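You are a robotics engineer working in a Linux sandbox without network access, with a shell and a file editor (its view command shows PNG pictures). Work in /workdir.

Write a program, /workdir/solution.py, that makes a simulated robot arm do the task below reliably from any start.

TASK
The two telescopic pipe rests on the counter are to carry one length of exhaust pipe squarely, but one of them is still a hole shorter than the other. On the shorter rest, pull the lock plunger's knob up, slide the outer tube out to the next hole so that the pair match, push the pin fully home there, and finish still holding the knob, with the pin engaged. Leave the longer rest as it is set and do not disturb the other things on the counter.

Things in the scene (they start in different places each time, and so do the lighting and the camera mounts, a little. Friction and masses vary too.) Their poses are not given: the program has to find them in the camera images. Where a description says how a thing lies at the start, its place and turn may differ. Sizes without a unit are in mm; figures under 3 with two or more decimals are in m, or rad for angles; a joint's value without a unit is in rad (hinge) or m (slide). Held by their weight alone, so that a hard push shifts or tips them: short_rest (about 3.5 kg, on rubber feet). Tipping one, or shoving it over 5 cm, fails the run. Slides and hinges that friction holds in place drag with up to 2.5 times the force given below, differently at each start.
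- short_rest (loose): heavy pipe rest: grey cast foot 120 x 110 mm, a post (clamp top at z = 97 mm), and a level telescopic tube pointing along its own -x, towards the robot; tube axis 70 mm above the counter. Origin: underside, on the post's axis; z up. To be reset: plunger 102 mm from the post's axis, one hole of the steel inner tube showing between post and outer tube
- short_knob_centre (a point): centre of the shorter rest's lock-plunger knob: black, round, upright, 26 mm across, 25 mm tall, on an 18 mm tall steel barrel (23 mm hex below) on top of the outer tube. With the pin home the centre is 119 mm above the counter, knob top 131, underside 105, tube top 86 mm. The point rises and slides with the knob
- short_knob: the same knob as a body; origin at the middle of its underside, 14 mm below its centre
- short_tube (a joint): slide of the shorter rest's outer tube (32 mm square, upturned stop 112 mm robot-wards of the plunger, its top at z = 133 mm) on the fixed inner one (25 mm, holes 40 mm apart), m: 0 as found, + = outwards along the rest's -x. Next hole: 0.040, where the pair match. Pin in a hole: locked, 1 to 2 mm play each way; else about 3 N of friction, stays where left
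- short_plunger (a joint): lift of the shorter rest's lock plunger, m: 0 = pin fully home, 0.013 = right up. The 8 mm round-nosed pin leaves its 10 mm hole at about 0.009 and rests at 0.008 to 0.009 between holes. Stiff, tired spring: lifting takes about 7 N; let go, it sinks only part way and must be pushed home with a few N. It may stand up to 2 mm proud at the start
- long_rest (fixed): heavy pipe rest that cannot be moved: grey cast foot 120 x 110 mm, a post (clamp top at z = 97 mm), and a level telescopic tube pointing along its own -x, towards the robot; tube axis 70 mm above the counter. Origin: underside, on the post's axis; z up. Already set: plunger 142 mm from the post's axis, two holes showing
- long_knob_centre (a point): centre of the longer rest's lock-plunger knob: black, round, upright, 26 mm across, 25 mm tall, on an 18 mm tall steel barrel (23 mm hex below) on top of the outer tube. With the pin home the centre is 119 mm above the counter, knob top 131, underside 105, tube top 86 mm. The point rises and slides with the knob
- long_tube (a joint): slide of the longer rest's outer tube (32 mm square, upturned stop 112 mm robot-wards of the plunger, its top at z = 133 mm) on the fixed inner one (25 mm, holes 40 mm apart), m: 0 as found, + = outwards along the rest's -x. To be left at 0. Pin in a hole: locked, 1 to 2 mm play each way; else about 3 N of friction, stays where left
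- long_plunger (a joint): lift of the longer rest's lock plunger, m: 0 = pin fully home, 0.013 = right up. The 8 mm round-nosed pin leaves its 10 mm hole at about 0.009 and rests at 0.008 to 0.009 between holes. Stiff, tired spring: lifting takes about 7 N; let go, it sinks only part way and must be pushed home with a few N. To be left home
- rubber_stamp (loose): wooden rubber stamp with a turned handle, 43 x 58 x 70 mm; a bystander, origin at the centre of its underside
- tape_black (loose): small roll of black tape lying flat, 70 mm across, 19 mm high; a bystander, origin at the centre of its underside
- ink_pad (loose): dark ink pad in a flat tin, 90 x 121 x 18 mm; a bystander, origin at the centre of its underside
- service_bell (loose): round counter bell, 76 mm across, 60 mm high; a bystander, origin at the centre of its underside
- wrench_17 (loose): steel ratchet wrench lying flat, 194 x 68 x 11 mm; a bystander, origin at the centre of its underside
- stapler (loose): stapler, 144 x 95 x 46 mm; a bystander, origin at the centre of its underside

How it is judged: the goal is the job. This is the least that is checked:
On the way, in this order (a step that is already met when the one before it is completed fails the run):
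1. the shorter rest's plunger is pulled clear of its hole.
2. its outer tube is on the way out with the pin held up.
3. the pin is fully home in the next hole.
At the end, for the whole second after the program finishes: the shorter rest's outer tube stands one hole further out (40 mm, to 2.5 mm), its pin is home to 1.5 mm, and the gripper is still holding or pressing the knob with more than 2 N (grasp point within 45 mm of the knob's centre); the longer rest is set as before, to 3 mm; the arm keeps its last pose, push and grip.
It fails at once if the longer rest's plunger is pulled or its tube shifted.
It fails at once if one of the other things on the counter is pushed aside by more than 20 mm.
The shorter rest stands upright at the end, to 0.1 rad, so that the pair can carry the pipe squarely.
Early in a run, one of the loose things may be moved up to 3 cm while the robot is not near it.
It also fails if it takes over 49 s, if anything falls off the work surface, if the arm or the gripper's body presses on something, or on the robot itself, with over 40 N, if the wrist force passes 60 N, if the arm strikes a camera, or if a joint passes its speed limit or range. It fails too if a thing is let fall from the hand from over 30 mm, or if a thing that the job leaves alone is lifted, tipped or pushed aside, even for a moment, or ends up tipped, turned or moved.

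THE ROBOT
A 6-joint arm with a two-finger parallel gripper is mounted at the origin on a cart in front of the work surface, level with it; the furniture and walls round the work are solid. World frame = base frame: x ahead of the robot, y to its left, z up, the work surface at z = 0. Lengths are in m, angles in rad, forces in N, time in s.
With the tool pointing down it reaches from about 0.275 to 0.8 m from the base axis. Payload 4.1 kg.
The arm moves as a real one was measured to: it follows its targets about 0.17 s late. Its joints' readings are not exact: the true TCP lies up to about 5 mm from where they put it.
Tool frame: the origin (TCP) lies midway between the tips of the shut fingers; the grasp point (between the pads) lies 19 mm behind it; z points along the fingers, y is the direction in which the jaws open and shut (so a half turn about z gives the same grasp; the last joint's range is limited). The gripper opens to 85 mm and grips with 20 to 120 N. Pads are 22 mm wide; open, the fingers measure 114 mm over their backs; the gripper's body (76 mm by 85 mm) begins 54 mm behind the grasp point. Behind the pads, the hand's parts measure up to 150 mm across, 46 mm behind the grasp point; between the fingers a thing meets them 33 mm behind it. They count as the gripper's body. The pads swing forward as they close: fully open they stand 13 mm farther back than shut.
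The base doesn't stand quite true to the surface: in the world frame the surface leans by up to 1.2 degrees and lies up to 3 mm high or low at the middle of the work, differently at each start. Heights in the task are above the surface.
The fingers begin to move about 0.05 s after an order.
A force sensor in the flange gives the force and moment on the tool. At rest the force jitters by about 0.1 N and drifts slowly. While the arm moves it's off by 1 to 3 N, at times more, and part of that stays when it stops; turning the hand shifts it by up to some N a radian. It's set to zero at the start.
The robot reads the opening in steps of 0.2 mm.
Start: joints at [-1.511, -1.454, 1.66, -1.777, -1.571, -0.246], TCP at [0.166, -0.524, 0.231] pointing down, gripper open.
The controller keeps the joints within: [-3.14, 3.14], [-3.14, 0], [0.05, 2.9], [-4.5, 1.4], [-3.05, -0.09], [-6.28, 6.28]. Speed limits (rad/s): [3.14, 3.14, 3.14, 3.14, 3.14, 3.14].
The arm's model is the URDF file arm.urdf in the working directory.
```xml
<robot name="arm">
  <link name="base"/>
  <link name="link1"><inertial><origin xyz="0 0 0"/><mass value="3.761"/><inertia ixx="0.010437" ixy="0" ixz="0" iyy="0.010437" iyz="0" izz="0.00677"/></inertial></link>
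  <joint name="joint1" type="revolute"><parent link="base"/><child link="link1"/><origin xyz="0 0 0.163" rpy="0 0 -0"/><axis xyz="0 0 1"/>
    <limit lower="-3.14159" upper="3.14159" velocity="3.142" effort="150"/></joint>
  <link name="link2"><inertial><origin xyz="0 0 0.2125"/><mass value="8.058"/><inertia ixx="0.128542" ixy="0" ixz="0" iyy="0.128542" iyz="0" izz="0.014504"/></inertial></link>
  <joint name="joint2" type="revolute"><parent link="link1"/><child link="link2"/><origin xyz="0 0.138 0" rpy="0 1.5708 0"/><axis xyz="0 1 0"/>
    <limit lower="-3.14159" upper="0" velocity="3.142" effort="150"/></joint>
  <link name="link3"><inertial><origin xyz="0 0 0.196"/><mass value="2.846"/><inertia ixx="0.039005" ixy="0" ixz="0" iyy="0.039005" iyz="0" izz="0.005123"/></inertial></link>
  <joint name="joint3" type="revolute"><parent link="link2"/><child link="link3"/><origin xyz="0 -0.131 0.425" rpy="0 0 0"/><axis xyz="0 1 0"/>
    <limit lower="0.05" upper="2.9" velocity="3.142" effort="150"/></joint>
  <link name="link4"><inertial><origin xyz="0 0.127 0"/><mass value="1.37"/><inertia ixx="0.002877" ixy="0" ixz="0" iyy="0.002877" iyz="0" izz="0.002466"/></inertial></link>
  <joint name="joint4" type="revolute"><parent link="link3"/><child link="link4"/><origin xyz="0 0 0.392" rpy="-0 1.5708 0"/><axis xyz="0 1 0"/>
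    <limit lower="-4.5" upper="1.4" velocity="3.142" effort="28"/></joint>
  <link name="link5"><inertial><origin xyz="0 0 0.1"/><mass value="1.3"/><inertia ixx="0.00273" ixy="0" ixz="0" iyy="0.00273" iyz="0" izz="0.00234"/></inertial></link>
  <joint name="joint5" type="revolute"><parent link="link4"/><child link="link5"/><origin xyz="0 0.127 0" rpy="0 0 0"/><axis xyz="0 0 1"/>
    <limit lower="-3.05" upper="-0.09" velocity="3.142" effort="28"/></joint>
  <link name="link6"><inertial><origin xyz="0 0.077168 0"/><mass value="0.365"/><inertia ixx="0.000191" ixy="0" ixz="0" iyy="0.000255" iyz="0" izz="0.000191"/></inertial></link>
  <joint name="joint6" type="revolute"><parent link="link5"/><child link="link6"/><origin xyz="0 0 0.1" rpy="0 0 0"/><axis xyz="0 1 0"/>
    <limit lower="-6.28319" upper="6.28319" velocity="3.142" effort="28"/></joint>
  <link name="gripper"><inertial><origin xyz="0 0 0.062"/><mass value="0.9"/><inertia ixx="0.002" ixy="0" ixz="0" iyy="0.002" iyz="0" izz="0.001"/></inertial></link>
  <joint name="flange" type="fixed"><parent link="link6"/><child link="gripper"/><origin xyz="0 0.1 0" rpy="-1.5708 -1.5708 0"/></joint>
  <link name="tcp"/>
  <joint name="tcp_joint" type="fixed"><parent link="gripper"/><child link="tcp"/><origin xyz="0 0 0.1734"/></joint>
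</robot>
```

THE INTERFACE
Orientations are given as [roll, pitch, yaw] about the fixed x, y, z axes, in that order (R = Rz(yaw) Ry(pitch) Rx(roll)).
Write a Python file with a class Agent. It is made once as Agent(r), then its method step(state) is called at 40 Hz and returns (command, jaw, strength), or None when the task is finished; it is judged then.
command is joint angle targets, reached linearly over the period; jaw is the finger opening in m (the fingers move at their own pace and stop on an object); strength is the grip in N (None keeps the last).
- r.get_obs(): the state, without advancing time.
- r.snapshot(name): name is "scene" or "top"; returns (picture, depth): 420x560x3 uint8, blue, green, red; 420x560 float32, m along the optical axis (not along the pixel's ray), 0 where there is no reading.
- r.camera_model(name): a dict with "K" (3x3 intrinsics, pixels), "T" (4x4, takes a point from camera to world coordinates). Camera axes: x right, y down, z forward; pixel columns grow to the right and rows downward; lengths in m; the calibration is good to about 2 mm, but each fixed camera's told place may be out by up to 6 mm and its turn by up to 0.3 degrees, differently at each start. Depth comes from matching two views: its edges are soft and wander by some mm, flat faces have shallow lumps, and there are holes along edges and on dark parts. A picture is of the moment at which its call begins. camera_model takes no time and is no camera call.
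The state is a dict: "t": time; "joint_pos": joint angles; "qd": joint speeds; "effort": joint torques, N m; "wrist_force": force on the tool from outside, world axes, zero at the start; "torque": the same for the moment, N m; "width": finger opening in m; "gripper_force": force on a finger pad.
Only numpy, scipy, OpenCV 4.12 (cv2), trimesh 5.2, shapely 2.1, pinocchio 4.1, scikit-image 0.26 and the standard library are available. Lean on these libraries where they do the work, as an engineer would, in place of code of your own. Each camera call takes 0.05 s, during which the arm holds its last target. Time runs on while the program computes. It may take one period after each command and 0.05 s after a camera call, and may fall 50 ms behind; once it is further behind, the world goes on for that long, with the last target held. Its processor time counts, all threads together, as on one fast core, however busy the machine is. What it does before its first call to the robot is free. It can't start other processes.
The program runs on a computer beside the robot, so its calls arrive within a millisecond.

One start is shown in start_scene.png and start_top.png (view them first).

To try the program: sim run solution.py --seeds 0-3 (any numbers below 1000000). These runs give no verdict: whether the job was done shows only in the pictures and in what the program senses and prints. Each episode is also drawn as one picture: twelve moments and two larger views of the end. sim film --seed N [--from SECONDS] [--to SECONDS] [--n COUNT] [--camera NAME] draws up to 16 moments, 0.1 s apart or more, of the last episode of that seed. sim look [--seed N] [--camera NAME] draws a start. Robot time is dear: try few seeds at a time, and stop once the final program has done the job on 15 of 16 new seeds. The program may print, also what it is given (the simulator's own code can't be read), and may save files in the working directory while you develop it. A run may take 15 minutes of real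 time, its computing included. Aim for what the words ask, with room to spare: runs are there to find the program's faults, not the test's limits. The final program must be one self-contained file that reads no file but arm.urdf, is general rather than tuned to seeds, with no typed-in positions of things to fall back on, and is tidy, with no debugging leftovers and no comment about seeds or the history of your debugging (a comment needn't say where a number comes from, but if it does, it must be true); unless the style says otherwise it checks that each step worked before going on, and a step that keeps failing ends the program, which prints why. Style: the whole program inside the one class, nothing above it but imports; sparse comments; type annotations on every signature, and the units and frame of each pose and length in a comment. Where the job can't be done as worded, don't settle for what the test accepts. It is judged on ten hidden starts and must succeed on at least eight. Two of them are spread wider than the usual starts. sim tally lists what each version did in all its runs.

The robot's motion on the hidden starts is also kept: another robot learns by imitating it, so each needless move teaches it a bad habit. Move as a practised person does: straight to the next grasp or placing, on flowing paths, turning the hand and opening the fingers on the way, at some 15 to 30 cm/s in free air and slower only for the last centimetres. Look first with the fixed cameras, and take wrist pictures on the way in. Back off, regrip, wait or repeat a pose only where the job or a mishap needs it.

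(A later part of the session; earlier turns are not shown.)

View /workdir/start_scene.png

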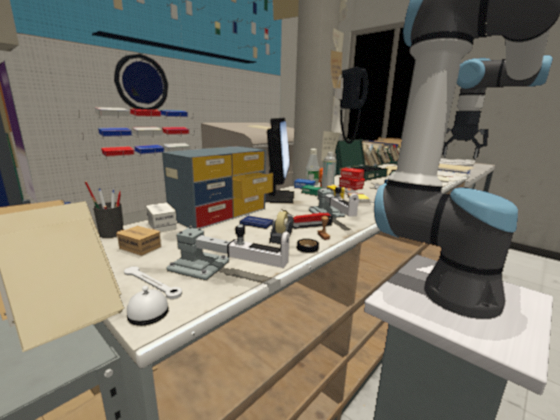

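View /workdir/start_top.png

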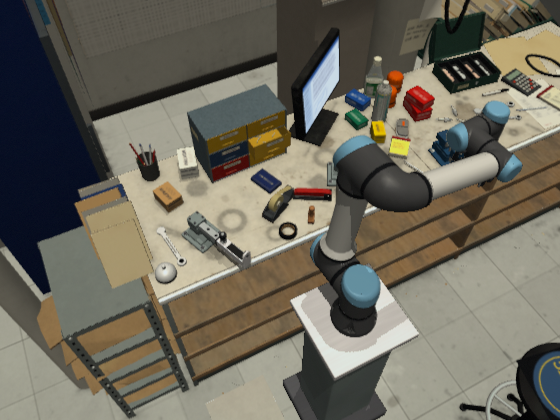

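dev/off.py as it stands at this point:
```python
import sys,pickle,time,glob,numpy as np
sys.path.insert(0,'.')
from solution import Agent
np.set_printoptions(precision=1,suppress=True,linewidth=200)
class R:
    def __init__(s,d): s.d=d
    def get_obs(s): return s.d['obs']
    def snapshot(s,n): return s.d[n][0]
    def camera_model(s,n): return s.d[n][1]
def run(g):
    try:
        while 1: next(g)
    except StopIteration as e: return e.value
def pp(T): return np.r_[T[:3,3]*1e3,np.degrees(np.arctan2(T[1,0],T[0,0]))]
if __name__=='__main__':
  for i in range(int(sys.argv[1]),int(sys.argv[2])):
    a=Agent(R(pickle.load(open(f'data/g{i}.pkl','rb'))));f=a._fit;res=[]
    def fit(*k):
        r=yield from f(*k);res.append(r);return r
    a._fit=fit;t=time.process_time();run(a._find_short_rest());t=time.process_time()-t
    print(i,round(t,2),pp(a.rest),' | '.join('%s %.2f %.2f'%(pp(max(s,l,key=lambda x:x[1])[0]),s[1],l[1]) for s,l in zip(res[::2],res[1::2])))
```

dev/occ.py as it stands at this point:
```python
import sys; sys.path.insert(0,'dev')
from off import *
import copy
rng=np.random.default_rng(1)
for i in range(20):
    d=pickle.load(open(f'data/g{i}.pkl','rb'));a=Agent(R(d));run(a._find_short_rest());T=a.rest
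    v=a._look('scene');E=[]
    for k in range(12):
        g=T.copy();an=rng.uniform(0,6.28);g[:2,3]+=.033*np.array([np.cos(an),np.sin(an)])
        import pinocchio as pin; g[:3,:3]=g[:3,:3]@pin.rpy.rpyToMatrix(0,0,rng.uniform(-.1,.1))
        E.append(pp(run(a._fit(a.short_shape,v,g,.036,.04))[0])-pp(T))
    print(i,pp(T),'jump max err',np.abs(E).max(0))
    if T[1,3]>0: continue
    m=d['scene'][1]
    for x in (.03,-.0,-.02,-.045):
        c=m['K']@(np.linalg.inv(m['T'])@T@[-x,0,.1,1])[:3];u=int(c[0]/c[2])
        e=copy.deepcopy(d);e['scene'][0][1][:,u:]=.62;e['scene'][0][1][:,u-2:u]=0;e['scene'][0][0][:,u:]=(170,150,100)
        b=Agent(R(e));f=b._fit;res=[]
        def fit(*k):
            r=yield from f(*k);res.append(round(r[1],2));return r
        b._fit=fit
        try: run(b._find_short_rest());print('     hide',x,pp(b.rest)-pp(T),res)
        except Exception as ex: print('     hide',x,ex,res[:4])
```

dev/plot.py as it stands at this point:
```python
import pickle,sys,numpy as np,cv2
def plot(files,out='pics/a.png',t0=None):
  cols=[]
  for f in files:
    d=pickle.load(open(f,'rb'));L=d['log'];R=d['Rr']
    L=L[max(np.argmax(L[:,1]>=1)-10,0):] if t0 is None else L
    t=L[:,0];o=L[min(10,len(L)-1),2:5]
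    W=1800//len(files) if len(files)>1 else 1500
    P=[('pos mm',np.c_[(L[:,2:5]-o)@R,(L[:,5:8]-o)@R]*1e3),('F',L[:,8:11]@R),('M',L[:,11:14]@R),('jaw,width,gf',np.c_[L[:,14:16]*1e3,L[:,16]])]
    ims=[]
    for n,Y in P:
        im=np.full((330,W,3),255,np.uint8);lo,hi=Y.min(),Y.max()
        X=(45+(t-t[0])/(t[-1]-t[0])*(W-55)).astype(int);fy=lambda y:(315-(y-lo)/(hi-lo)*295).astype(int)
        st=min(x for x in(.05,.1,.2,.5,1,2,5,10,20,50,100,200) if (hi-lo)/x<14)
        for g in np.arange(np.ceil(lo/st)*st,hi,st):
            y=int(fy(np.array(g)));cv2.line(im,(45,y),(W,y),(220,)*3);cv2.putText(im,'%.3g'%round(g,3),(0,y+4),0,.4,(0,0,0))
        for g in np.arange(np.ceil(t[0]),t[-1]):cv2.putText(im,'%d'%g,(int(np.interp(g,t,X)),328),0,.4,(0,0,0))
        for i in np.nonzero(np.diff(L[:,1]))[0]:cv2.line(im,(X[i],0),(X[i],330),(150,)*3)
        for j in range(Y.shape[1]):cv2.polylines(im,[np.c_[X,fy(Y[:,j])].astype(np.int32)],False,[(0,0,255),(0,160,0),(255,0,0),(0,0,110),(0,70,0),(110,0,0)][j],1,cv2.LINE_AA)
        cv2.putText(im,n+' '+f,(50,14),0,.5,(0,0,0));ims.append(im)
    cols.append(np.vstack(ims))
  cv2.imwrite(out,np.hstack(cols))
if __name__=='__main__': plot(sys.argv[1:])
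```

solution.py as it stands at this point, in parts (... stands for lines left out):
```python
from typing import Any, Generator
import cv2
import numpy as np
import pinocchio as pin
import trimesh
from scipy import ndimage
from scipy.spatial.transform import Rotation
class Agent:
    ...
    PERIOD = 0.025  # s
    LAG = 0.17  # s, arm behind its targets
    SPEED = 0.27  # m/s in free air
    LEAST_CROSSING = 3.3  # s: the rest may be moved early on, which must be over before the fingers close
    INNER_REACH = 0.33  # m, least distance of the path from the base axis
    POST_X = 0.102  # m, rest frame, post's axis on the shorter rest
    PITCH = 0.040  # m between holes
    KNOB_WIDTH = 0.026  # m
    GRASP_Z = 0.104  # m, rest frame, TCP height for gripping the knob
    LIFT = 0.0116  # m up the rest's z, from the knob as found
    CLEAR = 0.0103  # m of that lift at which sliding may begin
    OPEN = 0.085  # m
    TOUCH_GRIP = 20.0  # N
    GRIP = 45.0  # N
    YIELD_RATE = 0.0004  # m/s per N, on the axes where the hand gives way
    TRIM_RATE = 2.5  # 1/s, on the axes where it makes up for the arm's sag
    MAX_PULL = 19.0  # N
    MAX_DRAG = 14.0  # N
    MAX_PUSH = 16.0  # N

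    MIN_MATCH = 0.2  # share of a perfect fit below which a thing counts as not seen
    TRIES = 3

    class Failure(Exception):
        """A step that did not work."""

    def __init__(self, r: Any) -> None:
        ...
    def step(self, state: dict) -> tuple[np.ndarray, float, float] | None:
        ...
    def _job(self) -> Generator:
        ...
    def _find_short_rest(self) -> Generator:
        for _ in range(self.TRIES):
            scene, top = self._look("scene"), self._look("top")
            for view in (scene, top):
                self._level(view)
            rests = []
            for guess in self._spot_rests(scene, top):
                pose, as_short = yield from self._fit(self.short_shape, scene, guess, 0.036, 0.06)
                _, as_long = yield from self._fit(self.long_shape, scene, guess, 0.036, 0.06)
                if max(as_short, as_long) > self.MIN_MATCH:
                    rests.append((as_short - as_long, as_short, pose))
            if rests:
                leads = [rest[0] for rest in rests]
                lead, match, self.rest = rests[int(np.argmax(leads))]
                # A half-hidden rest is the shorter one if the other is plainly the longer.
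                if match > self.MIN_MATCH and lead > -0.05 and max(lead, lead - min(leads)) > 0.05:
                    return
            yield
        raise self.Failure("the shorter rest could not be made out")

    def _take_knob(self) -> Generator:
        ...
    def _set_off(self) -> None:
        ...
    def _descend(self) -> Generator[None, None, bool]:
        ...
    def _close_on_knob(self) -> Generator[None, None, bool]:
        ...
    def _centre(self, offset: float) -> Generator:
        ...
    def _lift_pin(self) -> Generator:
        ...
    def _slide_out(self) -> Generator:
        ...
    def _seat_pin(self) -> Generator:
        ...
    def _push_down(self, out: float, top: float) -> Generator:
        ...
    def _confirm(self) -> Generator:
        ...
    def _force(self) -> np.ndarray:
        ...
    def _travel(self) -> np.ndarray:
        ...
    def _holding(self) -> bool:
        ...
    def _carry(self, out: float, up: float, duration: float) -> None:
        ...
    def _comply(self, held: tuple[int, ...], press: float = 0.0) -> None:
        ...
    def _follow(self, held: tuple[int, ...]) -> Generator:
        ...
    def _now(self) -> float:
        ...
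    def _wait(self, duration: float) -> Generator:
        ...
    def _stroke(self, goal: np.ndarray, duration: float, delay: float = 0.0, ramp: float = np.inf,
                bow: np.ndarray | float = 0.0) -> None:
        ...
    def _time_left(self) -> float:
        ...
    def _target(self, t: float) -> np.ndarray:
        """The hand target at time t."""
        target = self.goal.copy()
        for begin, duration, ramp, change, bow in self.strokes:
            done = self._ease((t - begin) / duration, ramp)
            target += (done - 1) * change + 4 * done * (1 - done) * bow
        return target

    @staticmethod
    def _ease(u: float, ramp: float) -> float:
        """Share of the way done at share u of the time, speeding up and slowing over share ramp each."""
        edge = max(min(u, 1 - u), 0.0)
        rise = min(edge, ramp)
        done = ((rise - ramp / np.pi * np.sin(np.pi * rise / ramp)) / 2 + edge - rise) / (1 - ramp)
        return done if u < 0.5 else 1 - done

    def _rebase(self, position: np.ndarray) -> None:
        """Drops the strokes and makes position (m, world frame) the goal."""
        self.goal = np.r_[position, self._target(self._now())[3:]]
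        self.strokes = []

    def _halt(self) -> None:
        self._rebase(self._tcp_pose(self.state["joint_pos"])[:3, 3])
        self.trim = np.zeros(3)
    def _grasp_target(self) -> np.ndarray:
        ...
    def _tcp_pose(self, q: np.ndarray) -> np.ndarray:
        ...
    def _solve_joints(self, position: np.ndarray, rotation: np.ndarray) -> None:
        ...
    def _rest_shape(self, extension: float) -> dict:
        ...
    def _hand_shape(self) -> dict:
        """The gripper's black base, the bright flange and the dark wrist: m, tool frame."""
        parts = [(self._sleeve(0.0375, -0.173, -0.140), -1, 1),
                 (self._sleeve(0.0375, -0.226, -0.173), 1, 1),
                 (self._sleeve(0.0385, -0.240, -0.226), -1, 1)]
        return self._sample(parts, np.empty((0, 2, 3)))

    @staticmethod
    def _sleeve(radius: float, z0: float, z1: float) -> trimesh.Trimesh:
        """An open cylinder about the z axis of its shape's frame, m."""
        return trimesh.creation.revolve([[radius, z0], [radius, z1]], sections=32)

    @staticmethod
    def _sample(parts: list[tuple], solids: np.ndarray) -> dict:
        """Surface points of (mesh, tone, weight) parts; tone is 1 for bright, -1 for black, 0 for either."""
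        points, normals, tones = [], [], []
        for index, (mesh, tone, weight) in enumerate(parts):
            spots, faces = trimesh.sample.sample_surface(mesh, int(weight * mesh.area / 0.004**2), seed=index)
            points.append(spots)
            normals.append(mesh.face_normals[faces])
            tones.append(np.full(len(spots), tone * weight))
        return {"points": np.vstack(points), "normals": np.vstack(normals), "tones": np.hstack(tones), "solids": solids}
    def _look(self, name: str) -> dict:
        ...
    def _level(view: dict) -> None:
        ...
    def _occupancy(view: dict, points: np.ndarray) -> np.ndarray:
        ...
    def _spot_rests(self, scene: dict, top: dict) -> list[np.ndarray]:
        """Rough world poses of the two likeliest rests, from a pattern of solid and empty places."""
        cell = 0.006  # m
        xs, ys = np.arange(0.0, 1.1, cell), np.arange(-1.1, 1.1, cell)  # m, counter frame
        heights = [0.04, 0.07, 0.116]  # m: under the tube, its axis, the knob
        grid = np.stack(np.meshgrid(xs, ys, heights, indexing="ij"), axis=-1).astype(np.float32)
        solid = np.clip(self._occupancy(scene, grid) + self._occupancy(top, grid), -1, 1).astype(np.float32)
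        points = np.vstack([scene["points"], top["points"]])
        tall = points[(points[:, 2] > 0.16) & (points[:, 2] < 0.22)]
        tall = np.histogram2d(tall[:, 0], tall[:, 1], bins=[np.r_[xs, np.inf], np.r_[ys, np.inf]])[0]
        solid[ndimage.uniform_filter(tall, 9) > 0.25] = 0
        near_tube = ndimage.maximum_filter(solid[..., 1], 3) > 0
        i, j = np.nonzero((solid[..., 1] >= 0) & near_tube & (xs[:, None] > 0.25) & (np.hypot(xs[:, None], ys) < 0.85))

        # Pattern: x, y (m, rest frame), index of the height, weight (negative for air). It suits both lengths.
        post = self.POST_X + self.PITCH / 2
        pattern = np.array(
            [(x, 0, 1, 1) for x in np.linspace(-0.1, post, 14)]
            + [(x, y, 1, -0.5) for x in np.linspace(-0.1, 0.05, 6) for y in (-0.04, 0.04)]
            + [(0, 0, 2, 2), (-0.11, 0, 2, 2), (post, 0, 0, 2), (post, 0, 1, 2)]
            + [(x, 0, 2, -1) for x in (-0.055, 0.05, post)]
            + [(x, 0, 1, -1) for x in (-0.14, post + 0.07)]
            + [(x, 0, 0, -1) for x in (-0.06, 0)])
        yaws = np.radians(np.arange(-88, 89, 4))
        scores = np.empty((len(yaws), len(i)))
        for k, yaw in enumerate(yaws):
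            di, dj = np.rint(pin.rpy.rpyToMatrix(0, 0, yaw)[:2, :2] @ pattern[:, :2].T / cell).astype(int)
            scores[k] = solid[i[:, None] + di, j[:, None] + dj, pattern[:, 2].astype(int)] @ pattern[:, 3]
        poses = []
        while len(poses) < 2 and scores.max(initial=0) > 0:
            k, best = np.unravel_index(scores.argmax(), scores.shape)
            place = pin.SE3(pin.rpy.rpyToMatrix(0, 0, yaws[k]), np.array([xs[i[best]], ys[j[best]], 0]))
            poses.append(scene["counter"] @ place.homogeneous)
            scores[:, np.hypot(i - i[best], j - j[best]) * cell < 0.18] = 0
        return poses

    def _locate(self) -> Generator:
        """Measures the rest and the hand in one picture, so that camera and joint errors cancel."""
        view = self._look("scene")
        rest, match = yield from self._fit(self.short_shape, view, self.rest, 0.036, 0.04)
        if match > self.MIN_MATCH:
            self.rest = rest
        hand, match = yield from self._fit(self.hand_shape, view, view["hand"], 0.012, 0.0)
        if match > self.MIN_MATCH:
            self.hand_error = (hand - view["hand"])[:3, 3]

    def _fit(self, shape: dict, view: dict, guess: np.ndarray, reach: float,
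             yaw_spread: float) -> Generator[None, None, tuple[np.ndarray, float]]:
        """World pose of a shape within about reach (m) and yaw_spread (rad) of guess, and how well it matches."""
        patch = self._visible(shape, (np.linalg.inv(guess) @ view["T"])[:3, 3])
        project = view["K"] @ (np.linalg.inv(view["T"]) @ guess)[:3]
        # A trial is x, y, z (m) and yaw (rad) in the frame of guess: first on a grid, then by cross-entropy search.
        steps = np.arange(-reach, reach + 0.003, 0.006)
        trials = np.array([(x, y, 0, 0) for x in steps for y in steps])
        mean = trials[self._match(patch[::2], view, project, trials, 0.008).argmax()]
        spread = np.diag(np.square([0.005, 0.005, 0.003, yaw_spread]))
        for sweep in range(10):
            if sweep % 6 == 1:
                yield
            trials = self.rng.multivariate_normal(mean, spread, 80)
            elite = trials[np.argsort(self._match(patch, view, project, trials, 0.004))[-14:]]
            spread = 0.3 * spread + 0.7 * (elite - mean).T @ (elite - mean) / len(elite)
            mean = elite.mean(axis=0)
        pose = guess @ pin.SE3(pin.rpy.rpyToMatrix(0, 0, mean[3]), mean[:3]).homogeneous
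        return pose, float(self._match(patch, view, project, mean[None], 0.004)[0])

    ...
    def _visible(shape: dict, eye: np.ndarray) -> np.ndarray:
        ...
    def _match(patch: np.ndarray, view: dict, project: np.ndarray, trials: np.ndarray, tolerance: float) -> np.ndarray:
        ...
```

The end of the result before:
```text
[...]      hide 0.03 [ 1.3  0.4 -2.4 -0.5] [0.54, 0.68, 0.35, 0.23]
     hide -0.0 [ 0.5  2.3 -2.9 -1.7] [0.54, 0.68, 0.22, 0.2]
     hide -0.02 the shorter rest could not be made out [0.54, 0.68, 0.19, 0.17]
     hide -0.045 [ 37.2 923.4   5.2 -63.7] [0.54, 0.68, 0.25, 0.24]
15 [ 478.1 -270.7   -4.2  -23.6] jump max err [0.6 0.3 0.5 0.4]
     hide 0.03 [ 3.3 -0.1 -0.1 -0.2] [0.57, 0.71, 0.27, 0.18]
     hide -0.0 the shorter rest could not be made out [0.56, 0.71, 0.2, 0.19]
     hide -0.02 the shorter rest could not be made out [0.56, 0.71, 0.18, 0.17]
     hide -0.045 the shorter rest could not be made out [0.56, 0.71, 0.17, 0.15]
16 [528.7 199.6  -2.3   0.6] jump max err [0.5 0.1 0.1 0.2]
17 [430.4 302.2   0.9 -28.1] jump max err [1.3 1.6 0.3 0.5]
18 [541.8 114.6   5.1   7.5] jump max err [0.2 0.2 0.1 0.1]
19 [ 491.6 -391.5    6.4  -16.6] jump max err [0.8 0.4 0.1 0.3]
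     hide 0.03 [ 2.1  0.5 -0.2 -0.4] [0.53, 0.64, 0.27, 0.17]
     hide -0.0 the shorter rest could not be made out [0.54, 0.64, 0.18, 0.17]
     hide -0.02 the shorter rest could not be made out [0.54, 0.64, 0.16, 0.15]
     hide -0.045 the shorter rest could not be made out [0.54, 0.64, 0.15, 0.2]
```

```bash
cd /workdir; python3 - <<'E'
s=open('solution.py').read()
def rep(a,b):
    global s
    assert s.count(a)==1,a
    s=s.replace(a,b)
rep("""                if max(as_short, as_long) > self.MIN_MATCH:
                    rests.append((as_short - as_long, as_short, pose))
""","""                if max(as_short, as_long) > self.MIN_MATCH and self._stands_free(scene, pose):
                    rests.append((as_short - as_long, as_short, pose))
                if len(rests) == 2:
                    break
""")
rep("MIN_MATCH = 0.2 ","MIN_MATCH = 0.3 ")
rep("while len(poses) < 2 and","while len(poses) < 6 and")
rep("Rough world poses of the two likeliest rests, from","Rough world poses of possible rests, likeliest first, from")
rep("""    def _locate(self)""",'''    @staticmethod
    def _stands_free(view: dict, pose: np.ndarray) -> bool:
        """Whether a rest at this world pose stands on the counter with air round it, unlike part of a bigger thing."""
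        local = np.linalg.inv(pose) @ view["counter"]
        x, y, z = (view["points"] @ local[:3, :3].T + local[:3, 3]).T  # m, rest frame
        around = (np.abs(x) < 0.13) & (np.abs(y) < 0.05) & (z > 0.055) & (z < 0.17)
        own = around & (np.abs(y) < 0.03) & ((z < 0.1) | (np.abs(x) < 0.02) | (x < -0.1)) & (z < 0.14)
        return abs(local[2, 3]) < 0.012 and own.sum() > 0.75 * around.sum()

    def _locate(self)''')
rep("""        return pose, float(self._match(patch, view, project, mean[None], 0.004)[0])
""","""        pixels = patch[:, :3] @ project[:, :3].T + project[:, 3]
        u, v, z = pixels.T[:, None].astype(np.float32)
        seen = cv2.remap(view["depth"], u / z, v / z, cv2.INTER_NEAREST)
        in_view = max(np.mean((seen == 0) | (seen > z - 0.15)), 0.3)
        return pose, float(self._match(patch, view, project, mean[None], 0.004)[0] / in_view)
""")
rep("and how well it matches.","and how well its unhidden part matches.") if 0 else None
rep('''"""World pose of a shape within about reach (m) and yaw_spread (rad) of guess, and how well it matches."""''','''"""World pose of a shape within about reach (m) and yaw_spread (rad) of guess; match of its unhidden part."""''')
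open('solution.py','w').write(s)
E
export OMP_NUM_THREADS=1; sed 's/return abs(local/print("free",round(local[2,3],3),round(own.sum()\/max(around.sum(),1),2),end=" "); return abs(local/' solution.py > /tmp/solution.py; (cd /tmp; ln -sfn /workdir/data data; ln -sf /workdir/arm.urdf .; python3 /workdir/dev/off.py 0 20); python3 dev/occ.py | grep hide
```

```text
free -0.001 0.99 free 0.001 0.97 0 0.22 [ 500.  -376.9   -7.5   -2. ] [447.8 303.6   6.5  -5.9] 0.48 0.63 | [ 500.  -376.9   -7.5   -2. ] 0.41 0.23
free -0.002 0.98 free 0.001 0.97 1 0.19 [446.9 231.8  -3.4  39.7] [446.9 231.8  -3.4  39.7] 0.70 0.43 | [ 399.3 -279.2   -7.3  -10.9] 0.32 0.44
free -0.001 0.98 free 0.002 0.93 2 0.2 [452.3 261.6   0.5  -1. ] [452.3 261.6   0.5  -1. ] 0.62 0.42 | [ 468.9 -336.1   -4.1  -29.5] 0.38 0.48
free -0.001 0.93 free 0.001 0.98 3 0.16 [ 423.2 -290.   -15.6  -17.7] [530.8 253.2  -2.2 -39.8] 0.44 0.48 | [ 423.2 -290.   -15.6  -17.7] 0.50 0.28
free -0.001 0.99 free 0.002 0.97 4 0.21 [ 535.3 -361.2    3.7    2.4] [485.2 237.7   3.6  10.4] 0.53 0.69 | [ 535.3 -361.2    3.7    2.4] 0.45 0.23
free -0.0 0.98 free 0.003 0.98 5 0.2 [452.2 193.6   2.3   5.7] [452.2 193.6   2.3   5.7] 0.62 0.37 | [ 486.1 -204.7   -6.3  -11.2] 0.42 0.49
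free -0.002 0.98 free 0.002 0.97 6 0.2 [ 536.1 -345.3    2.9   18.7] [475.7 366.2   9.1  -2.8] 0.56 0.65 | [ 536.1 -345.3    2.9   18.7] 0.42 0.20
free -0.003 0.98 free 0.002 0.94 7 0.2 [415.6 380.1   3.3 -13. ] [415.6 380.1   3.3 -13. ] 0.64 0.48 | [ 412.  -320.5  -14.3    7.5] 0.29 0.47
free 0.001 0.98 free 0.001 0.95 8 0.22 [ 525.8 -350.5   -2.    -9.2] [523.  136.9   1.4  14.3] 0.40 0.51 | [ 525.8 -350.5   -2.    -9.2] 0.41 0.24
free 0.0 0.98 free 0.003 0.96 9 0.21 [542.5 265.6  -5.   15.8] [542.5 265.6  -5.   15.8] 0.67 0.44 | [ 414.8 -401.7   -5.     8.7] 0.19 0.31
free -0.001 0.99 free 0.001 0.98 10 0.19 [433.9 316.3  -2.8   2.2] [433.9 316.3  -2.8   2.2] 0.64 0.42 | [ 453.2 -351.4    3.8   -9.7] 0.38 0.48
free -0.004 0.98 free 0.001 0.95 11 0.16 [519.8 263.6   4.  -32.7] [519.8 263.6   4.  -32.7] 0.52 0.43 | [ 484.3 -230.4   -1.4  -19.3] 0.47 0.57
free 0.0 0.99 free 0.004 0.96 12 0.2 [511.1 292.6  -1.3   3.3] [511.1 292.6  -1.3   3.3] 0.58 0.40 | [ 480.2 -379.4   -0.6    7.9] 0.30 0.45
free 0.001 0.98 free 0.0 0.97 13 0.2 [ 497.6 -315.   -13.3  -36.5] [464.6 201.1  -4.   -8.8] 0.50 0.63 | [ 497.6 -315.   -13.3  -36.5] 0.46 0.35
free 0.0 0.99 free -0.0 0.99 14 0.21 [ 479.  -245.    -3.3  -18.4] [506.4 290.3  -6.2  27.5] 0.55 0.68 | [ 479.  -245.    -3.3  -18.4] 0.54 0.36
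free -0.001 0.98 free -0.0 0.98 15 0.21 [ 478.1 -270.7   -4.2  -23.6] [435.3 250.3   4.2  17.9] 0.57 0.71 | [ 478.1 -270.7   -4.2  -23.6] 0.48 0.33
free -0.001 0.97 free 0.002 0.92 16 0.2 [528.7 199.6  -2.3   0.6] [528.7 199.6  -2.3   0.6] 0.65 0.43 | [ 424.4 -362.2   -9.1    6. ] 0.31 0.46
free -0.002 0.98 free 0.002 0.97 17 0.16 [430.4 302.2   0.9 -28.1] [430.4 302.2   0.9 -28.1] 0.58 0.45 | [ 498.7 -288.    -7.7    3.1] 0.38 0.47
free -0.0 0.97 free 0.004 0.98 18 0.2 [541.8 114.6   5.1   7.5] [541.8 114.6   5.1   7.5] 0.60 0.37 | [ 412.2 -326.7    5.6    5.8] 0.32 0.44
free -0.001 0.98 free 0.001 0.97 19 0.2 [ 491.6 -391.5    6.4  -16.6] [514.7 327.6   4.3 -13.3] 0.53 0.63 | [ 491.6 -391.5    6.4  -16.6] 0.45 0.26
     hide 0.03 [ 0.   1.  -0.1 -0.8] [0.46, 0.61, 0.36, 0.32]
     hide -0.0 [-1.7 -1.1 -4.1  0.8] [0.46, 0.61, 0.31, 0.28]
     hide -0.02 [-1.1  3.9 -6.3 -2.4] [0.46, 0.61, 0.24, 0.24, 0.3, 0.26, 0.51, 0.41, 0.0, 0.0, 0.17, 0.29, 0.46, 0.61, 0.24, 0.23, 0.3, 0.25]
     hide -0.045 the shorter rest could not be made out [0.46, 0.6, 0.24, 0.24]
     hide 0.03 [-0.  0.  0. -0.] [0.43, 0.48, 0.48, 0.37]
     hide -0.0 [-2.6  4.1 -0.9 -1.9] [0.44, 0.48, 0.38, 0.35]
     hide -0.02 the shorter rest could not be made out [0.44, 0.47, 0.29, 0.27]
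     hide -0.045 the shorter rest could not be made out [0.44, 0.48, 0.24, 0.23]
     hide 0.03 [ 1.   2.2  0.2 -1.7] [0.52, 0.68, 0.38, 0.33]
     hide -0.0 [-2.4 -0.9 -0.8  0. ] [0.51, 0.68, 0.33, 0.3]
     hide -0.02 the shorter rest could not be made out [0.51, 0.68, 0.51, 0.51]
     hide -0.045 the shorter rest could not be made out [0.51, 0.68, 0.51, 0.51]
     hide 0.03 [ 2.5 -0.  -0.7  0.5] [0.55, 0.64, 0.33, 0.32]
     hide -0.0 [-3.3 -1.9 -3.4  0.4] [0.55, 0.64, 0.46, 0.47, 0.34, 0.28]
     hide -0.02 [-1.7 -0.9 -4.2  0.1] [0.55, 0.64, 0.45, 0.47, 0.15, 0.21, 0.03, -0.4, 0.29, 0.25, 0.0, 0.16, 0.55, 0.64, 0.45, 0.47, 0.15, 0.21, -0.42, -0.39, 0.31, 0.25]
     hide -0.045 the shorter rest could not be made out [0.55, 0.64, 0.45, 0.47]
     hide 0.03 the shorter rest could not be made out [0.4, 0.51, 0.27, 0.16]
     hide -0.0 the shorter rest could not be made out [0.4, 0.51, 0.28, 0.27]
     hide -0.02 the shorter rest could not be made out [0.4, 0.51, 0.29, 0.26]
     hide -0.045 the shorter rest could not be made out [0.4, 0.51, 0.16, 0.21]
     hide 0.03 [-3.6 -0.2 -0.4  0.4] [0.5, 0.64, 0.32, 0.23]
     hide -0.0 the shorter rest could not be made out [0.5, 0.64, 0.21, 0.19]
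     hide -0.02 the shorter rest could not be made out [0.5, 0.63, 0.23, 0.23]
     hide -0.045 the shorter rest could not be made out [0.5, 0.63, 0.21, 0.16]
     hide 0.03 [ 1.3  0.4 -2.4 -0.5] [0.54, 0.68, 0.49, 0.3]
     hide -0.0 [ 0.5  2.3 -2.9 -1.7] [0.54, 0.68, 0.33, 0.28]
     hide -0.02 [ 1.2  4.2 -3.1 -3. ] [0.54, 0.68, 0.31, 0.26]
     hide -0.045 the shorter rest could not be made out [0.54, 0.68, 0.25, 0.24]
     hide 0.03 [ 3.3 -0.1 -0.1 -0.2] [0.57, 0.71, 0.32, 0.21]
     hide -0.0 the shorter rest could not be made out [0.56, 0.71, 0.26, 0.25]
     hide -0.02 the shorter rest could not be made out [0.56, 0.71, 0.28, 0.25]
     hide -0.045 the shorter rest could not be made out [0.56, 0.71, 0.26, 0.22]
     hide 0.03 [ 2.1  0.5 -0.2 -0.4] [0.53, 0.64, 0.34, 0.22]
     hide -0.0 the shorter rest could not be made out [0.54, 0.64, 0.27, 0.25]
     hide -0.02 the shorter rest could not be made out [0.54, 0.64, 0.26, 0.23]
     hide -0.045 the shorter rest could not be made out [0.54, 0.64, 0.15, 0.2]
```

```bash
cd /workdir; sed -i 's/MIN_MATCH = 0.3 /MIN_MATCH = 0.2 /' solution.py; export OMP_NUM_THREADS=1; python3 dev/occ.py | grep hide | cut -c1-60; cat solution.py dev/wrap.py > dev/logged.py; for s in 15 3 7 19; do sim run dev/logged.py --seeds $s; done; python3 dev/plot.py data/r3.pkl data/r4.pkl data/r5.pkl data/r6.pkl
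```

View /workdir/pics/a.png

```text
     hide 0.03 [ 0.   1.  -0.1 -0.8] [0.46, 0.61, 0.36, 0.32
     hide -0.0 [-1.7 -1.1 -4.1  0.8] [0.46, 0.61, 0.31, 0.28
     hide -0.02 [-1.6  4.8 -6.8 -3.4] [0.46, 0.61, 0.24, 0.2
     hide -0.045 [  3.1  28.   -8.3 -16. ] [0.46, 0.6, 0.24,
     hide 0.03 [-0.  0.  0. -0.] [0.43, 0.48, 0.48, 0.37]
     hide -0.0 [-2.6  4.1 -0.9 -1.9] [0.44, 0.48, 0.38, 0.35
     hide -0.02 [-0.   8.5 -1.3 -4.9] [0.44, 0.47, 0.29, 0.2
     hide -0.045 the shorter rest could not be made out [0.4
     hide 0.03 [ 1.   2.2  0.2 -1.7] [0.52, 0.68, 0.38, 0.33
     hide -0.0 [-2.4 -0.9 -0.8  0. ] [0.51, 0.68, 0.33, 0.3]
     hide -0.02 [-3.4 13.  -3.  -8.1] [0.51, 0.68, 0.51, 0.5
     hide -0.045 the shorter rest could not be made out [0.5
     hide 0.03 [ 2.5 -0.  -0.7  0.5] [0.55, 0.64, 0.33, 0.32
     hide -0.0 [-3.3 -1.9 -3.4  0.4] [0.55, 0.64, 0.46, 0.47
     hide -0.02 [-7.1  7.3 -4.8 -5.5] [0.55, 0.64, 0.45, 0.4
     hide -0.045 the shorter rest could not be made out [0.5
     hide 0.03 [ 0.4  0.6 -0.  -0.5] [0.4, 0.51, 0.27, 0.16]
     hide -0.0 [-5.7  1.9 -2.4 -0.5] [0.4, 0.51, 0.28, 0.27]
     hide -0.02 [-3.5  7.3 -2.8 -3.9] [0.4, 0.51, 0.29, 0.26
     hide -0.045 [  7.7  38.1  -2.9 -23.1] [0.4, 0.51, 0.16,
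     hide 0.03 [-3.6 -0.2 -0.4  0.4] [0.5, 0.64, 0.32, 0.23]
     hide -0.0 [-3.9  1.4 -1.1 -0.2] [0.5, 0.64, 0.21, 0.19]
     hide -0.02 [-1.5  2.9 -1.5 -1. ] [0.5, 0.63, 0.23, 0.23
     hide -0.045 the shorter rest could not be made out [0.5
     hide 0.03 [ 1.3  0.4 -2.4 -0.5] [0.54, 0.68, 0.49, 0.3]
     hide -0.0 [ 0.5  2.3 -2.9 -1.7] [0.54, 0.68, 0.33, 0.28
     hide -0.02 [ 1.2  4.2 -3.1 -3. ] [0.54, 0.68, 0.31, 0.2
     hide -0.045 [ 5.1 13.3 -5.2 -8.7] [0.54, 0.68, 0.25, 0.
     hide 0.03 [ 3.3 -0.1 -0.1 -0.2] [0.57, 0.71, 0.32, 0.21
     hide -0.0 [-1.6  2.9 -3.2 -0.9] [0.56, 0.71, 0.26, 0.25
     hide -0.02 [ 0.9  7.2 -4.1 -3.8] [0.56, 0.71, 0.28, 0.2
     hide -0.045 [ 4.5 15.8 -4.2 -9.4] [0.56, 0.71, 0.26, 0.
     hide 0.03 [ 2.1  0.5 -0.2 -0.4] [0.53, 0.64, 0.34, 0.22
     hide -0.0 [-5.5  2.6 -2.4 -0.6] [0.54, 0.64, 0.27, 0.25
     hide -0.02 [-2.   9.3 -2.3 -5.4] [0.54, 0.64, 0.26, 0.2
     hide -0.045 [  3.2  20.8  -3.5 -12.5] [0.54, 0.64, 0.15
seed 15: ran (11.83 s, 0.08 s of it while the program computed)
  peaks (forces smoothed over 0.04 s; joint_speed as a share of its limit): {'wrist_N': 11.78, 'joint_speed': 0.11}
  printed:
    Done: tube 39.7 mm out, pin home, knob held.
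    /workdir/data/r3.pkl travel [-39.7  -0.6  -1.6] F [-3.5  0.4  8.2]
    t0.23 short [466.1 200.8  -4. ] yaw -8.8 m 0.50
    t0.28 long [464.8 201.1  -4. ] yaw -8.8 m 0.64
    t0.33 short [ 498.1 -315.9  -13.2] yaw -36.5 m 0.45
    t0.38 long [ 494.9 -316.7  -14.2] yaw -39.1 m 0.36
    t3.28 short [ 497.4 -314.9  -13.7] yaw -37.0 m 0.45
    t3.33 hand [-7.6 -4.8 -8.5] yaw -40.9 m 0.76
    t4.03 short [ 497.5 -315.1  -12.7] yaw -36.8 m 0.46
    t4.08 hand [-6.7 -3.6 -5.2] yaw -36.7 m 0.62
    t4.88 short [ 516.5 -300.9  -13. ] yaw -37.3 m 0.42
    t4.93 hand [-5.5 -3.6 -8.9] yaw -36.8 m 0.61
    centre 1.6
    t10.48 short [ 485.1 -277.5  -13.9] yaw -36.4 m 0.49
    t10.53 long [ 484.  -275.4  -13.7] yaw -36.0 m 0.55
seed 15 drawn, picture: /workdir/pics/film_40_15.png
1 run
seed 3: ran (11.01 s, 0.08 s of it while the program computed)
  peaks (forces smoothed over 0.04 s; joint_speed as a share of its limit): {'wrist_N': 10.14, 'joint_speed': 0.27}
  printed:
    Done: tube 39.4 mm out, pin home, knob held.
    /workdir/data/r4.pkl travel [-39.4  -0.5  -1. ] F [-3.2 -1.2  9.5]
    t0.23 short [453.  261.6   0.9] yaw -0.8 m 0.63
    t0.28 long [452.1 261.    1.1] yaw -1.5 m 0.43
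    t0.33 short [ 470.  -339.5   -5.2] yaw -32.7 m 0.38
    t0.38 long [ 468.5 -335.6   -3.8] yaw -29.8 m 0.48
    t3.78 short [472.9 253.1   1.1] yaw -0.8 m 0.62
    t3.83 hand [-0.4  4.5 -1.1] yaw -8.1 m 0.76
    t4.53 short [4.726e+02 2.534e+02 1.000e-01] yaw -0.7 m 0.61
    t4.58 hand [-0.4  4.8  0.3] yaw -0.8 m 0.76
    t5.38 short [473.1 252.8   2. ] yaw -1.2 m 0.60
    t5.43 hand [ 1.1  5.2 -1.3] yaw -0.7 m 0.75
    t9.66 short [434.8 253.2  -1.5] yaw -0.9 m 0.51
    t9.71 long [433.1 253.3  -0.8] yaw -0.8 m 0.61
seed 3 drawn, picture: /workdir/pics/film_41_3.png
1 run
seed 7: ran (11.16 s, 0.08 s of it while the program computed)
  peaks (forces smoothed over 0.04 s; joint_speed as a share of its limit): {'wrist_N': 9.92, 'joint_speed': 0.27}
  printed:
    Done: tube 39.7 mm out, pin home, knob held.
    /workdir/data/r5.pkl travel [-39.7  -0.5  -0.3] F [-2.7 -1.5  8.7]
    t0.23 short [415.6 380.2   3.4] yaw -12.9 m 0.64
    t0.28 long [415.4 380.1   4. ] yaw -13.4 m 0.48
    t0.33 short [ 415.7 -320.7  -14.7] yaw 6.5 m 0.30
    t0.38 long [ 413.1 -321.5  -14.5] yaw 8.0 m 0.47
    t4.16 short [401.6 372.8   1.6] yaw -12.6 m 0.65
    t4.21 hand [ 0.7 -1.  -3.8] yaw -18.3 m 0.78
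    t4.91 short [401.7 372.4   1.9] yaw -12.7 m 0.65
    t4.96 hand [ 1.2 -0.4 -0.9] yaw -12.8 m 0.78
    t5.76 short [401.6 372.6   2.4] yaw -12.6 m 0.63
    t5.81 hand [ 0.9  0.1 -5.2] yaw -12.7 m 0.78
    t9.81 short [361.6 378.8   2.7] yaw -15.1 m 0.56
    t9.86 long [362.2 381.7   1.7] yaw -12.7 m 0.68
seed 7 drawn, picture: /workdir/pics/film_42_7.png
1 run
seed 19: ran (11.28 s, 0.08 s of it while the program computed)
  peaks (forces smoothed over 0.04 s; joint_speed as a share of its limit): {'wrist_N': 9.44, 'joint_speed': 0.27}
  printed:
    Done: tube 39.8 mm out, pin home, knob held.
    /workdir/data/r6.pkl travel [-39.8   0.3  -0.5] F [-1.7 -2.2  8.7]
    t0.23 short [430.4 302.    0.9] yaw -28.3 m 0.57
    t0.28 long [430.3 302.2   2.4] yaw -27.8 m 0.45
    t0.33 short [ 503.3 -288.9   -7.2] yaw 1.6 m 0.37
    t0.38 long [ 498.8 -288.    -7.7] yaw 2.7 m 0.46
    t3.91 short [448.6 313.    1.8] yaw -28.0 m 0.52
    t3.96 hand [ 1.4  3.7 -1.8] yaw -32.5 m 0.78
    t4.66 short [449.4 313.9   2.2] yaw -27.2 m 0.53
    t4.71 hand [ 0.8  3.6 -1.5] yaw -28.2 m 0.78
    t5.51 short [448.8 313.3   2.7] yaw -27.4 m 0.55
    t5.56 hand [ 0.8  3.4 -3.4] yaw -27.2 m 0.76
    centre -1.3
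    t9.93 short [412.6 331.5   2.6] yaw -28.9 m 0.59
    t9.98 long [412.6 332.    2.1] yaw -28.4 m 0.62
seed 19 drawn, picture: /workdir/pics/film_43_19.png
1 run
```

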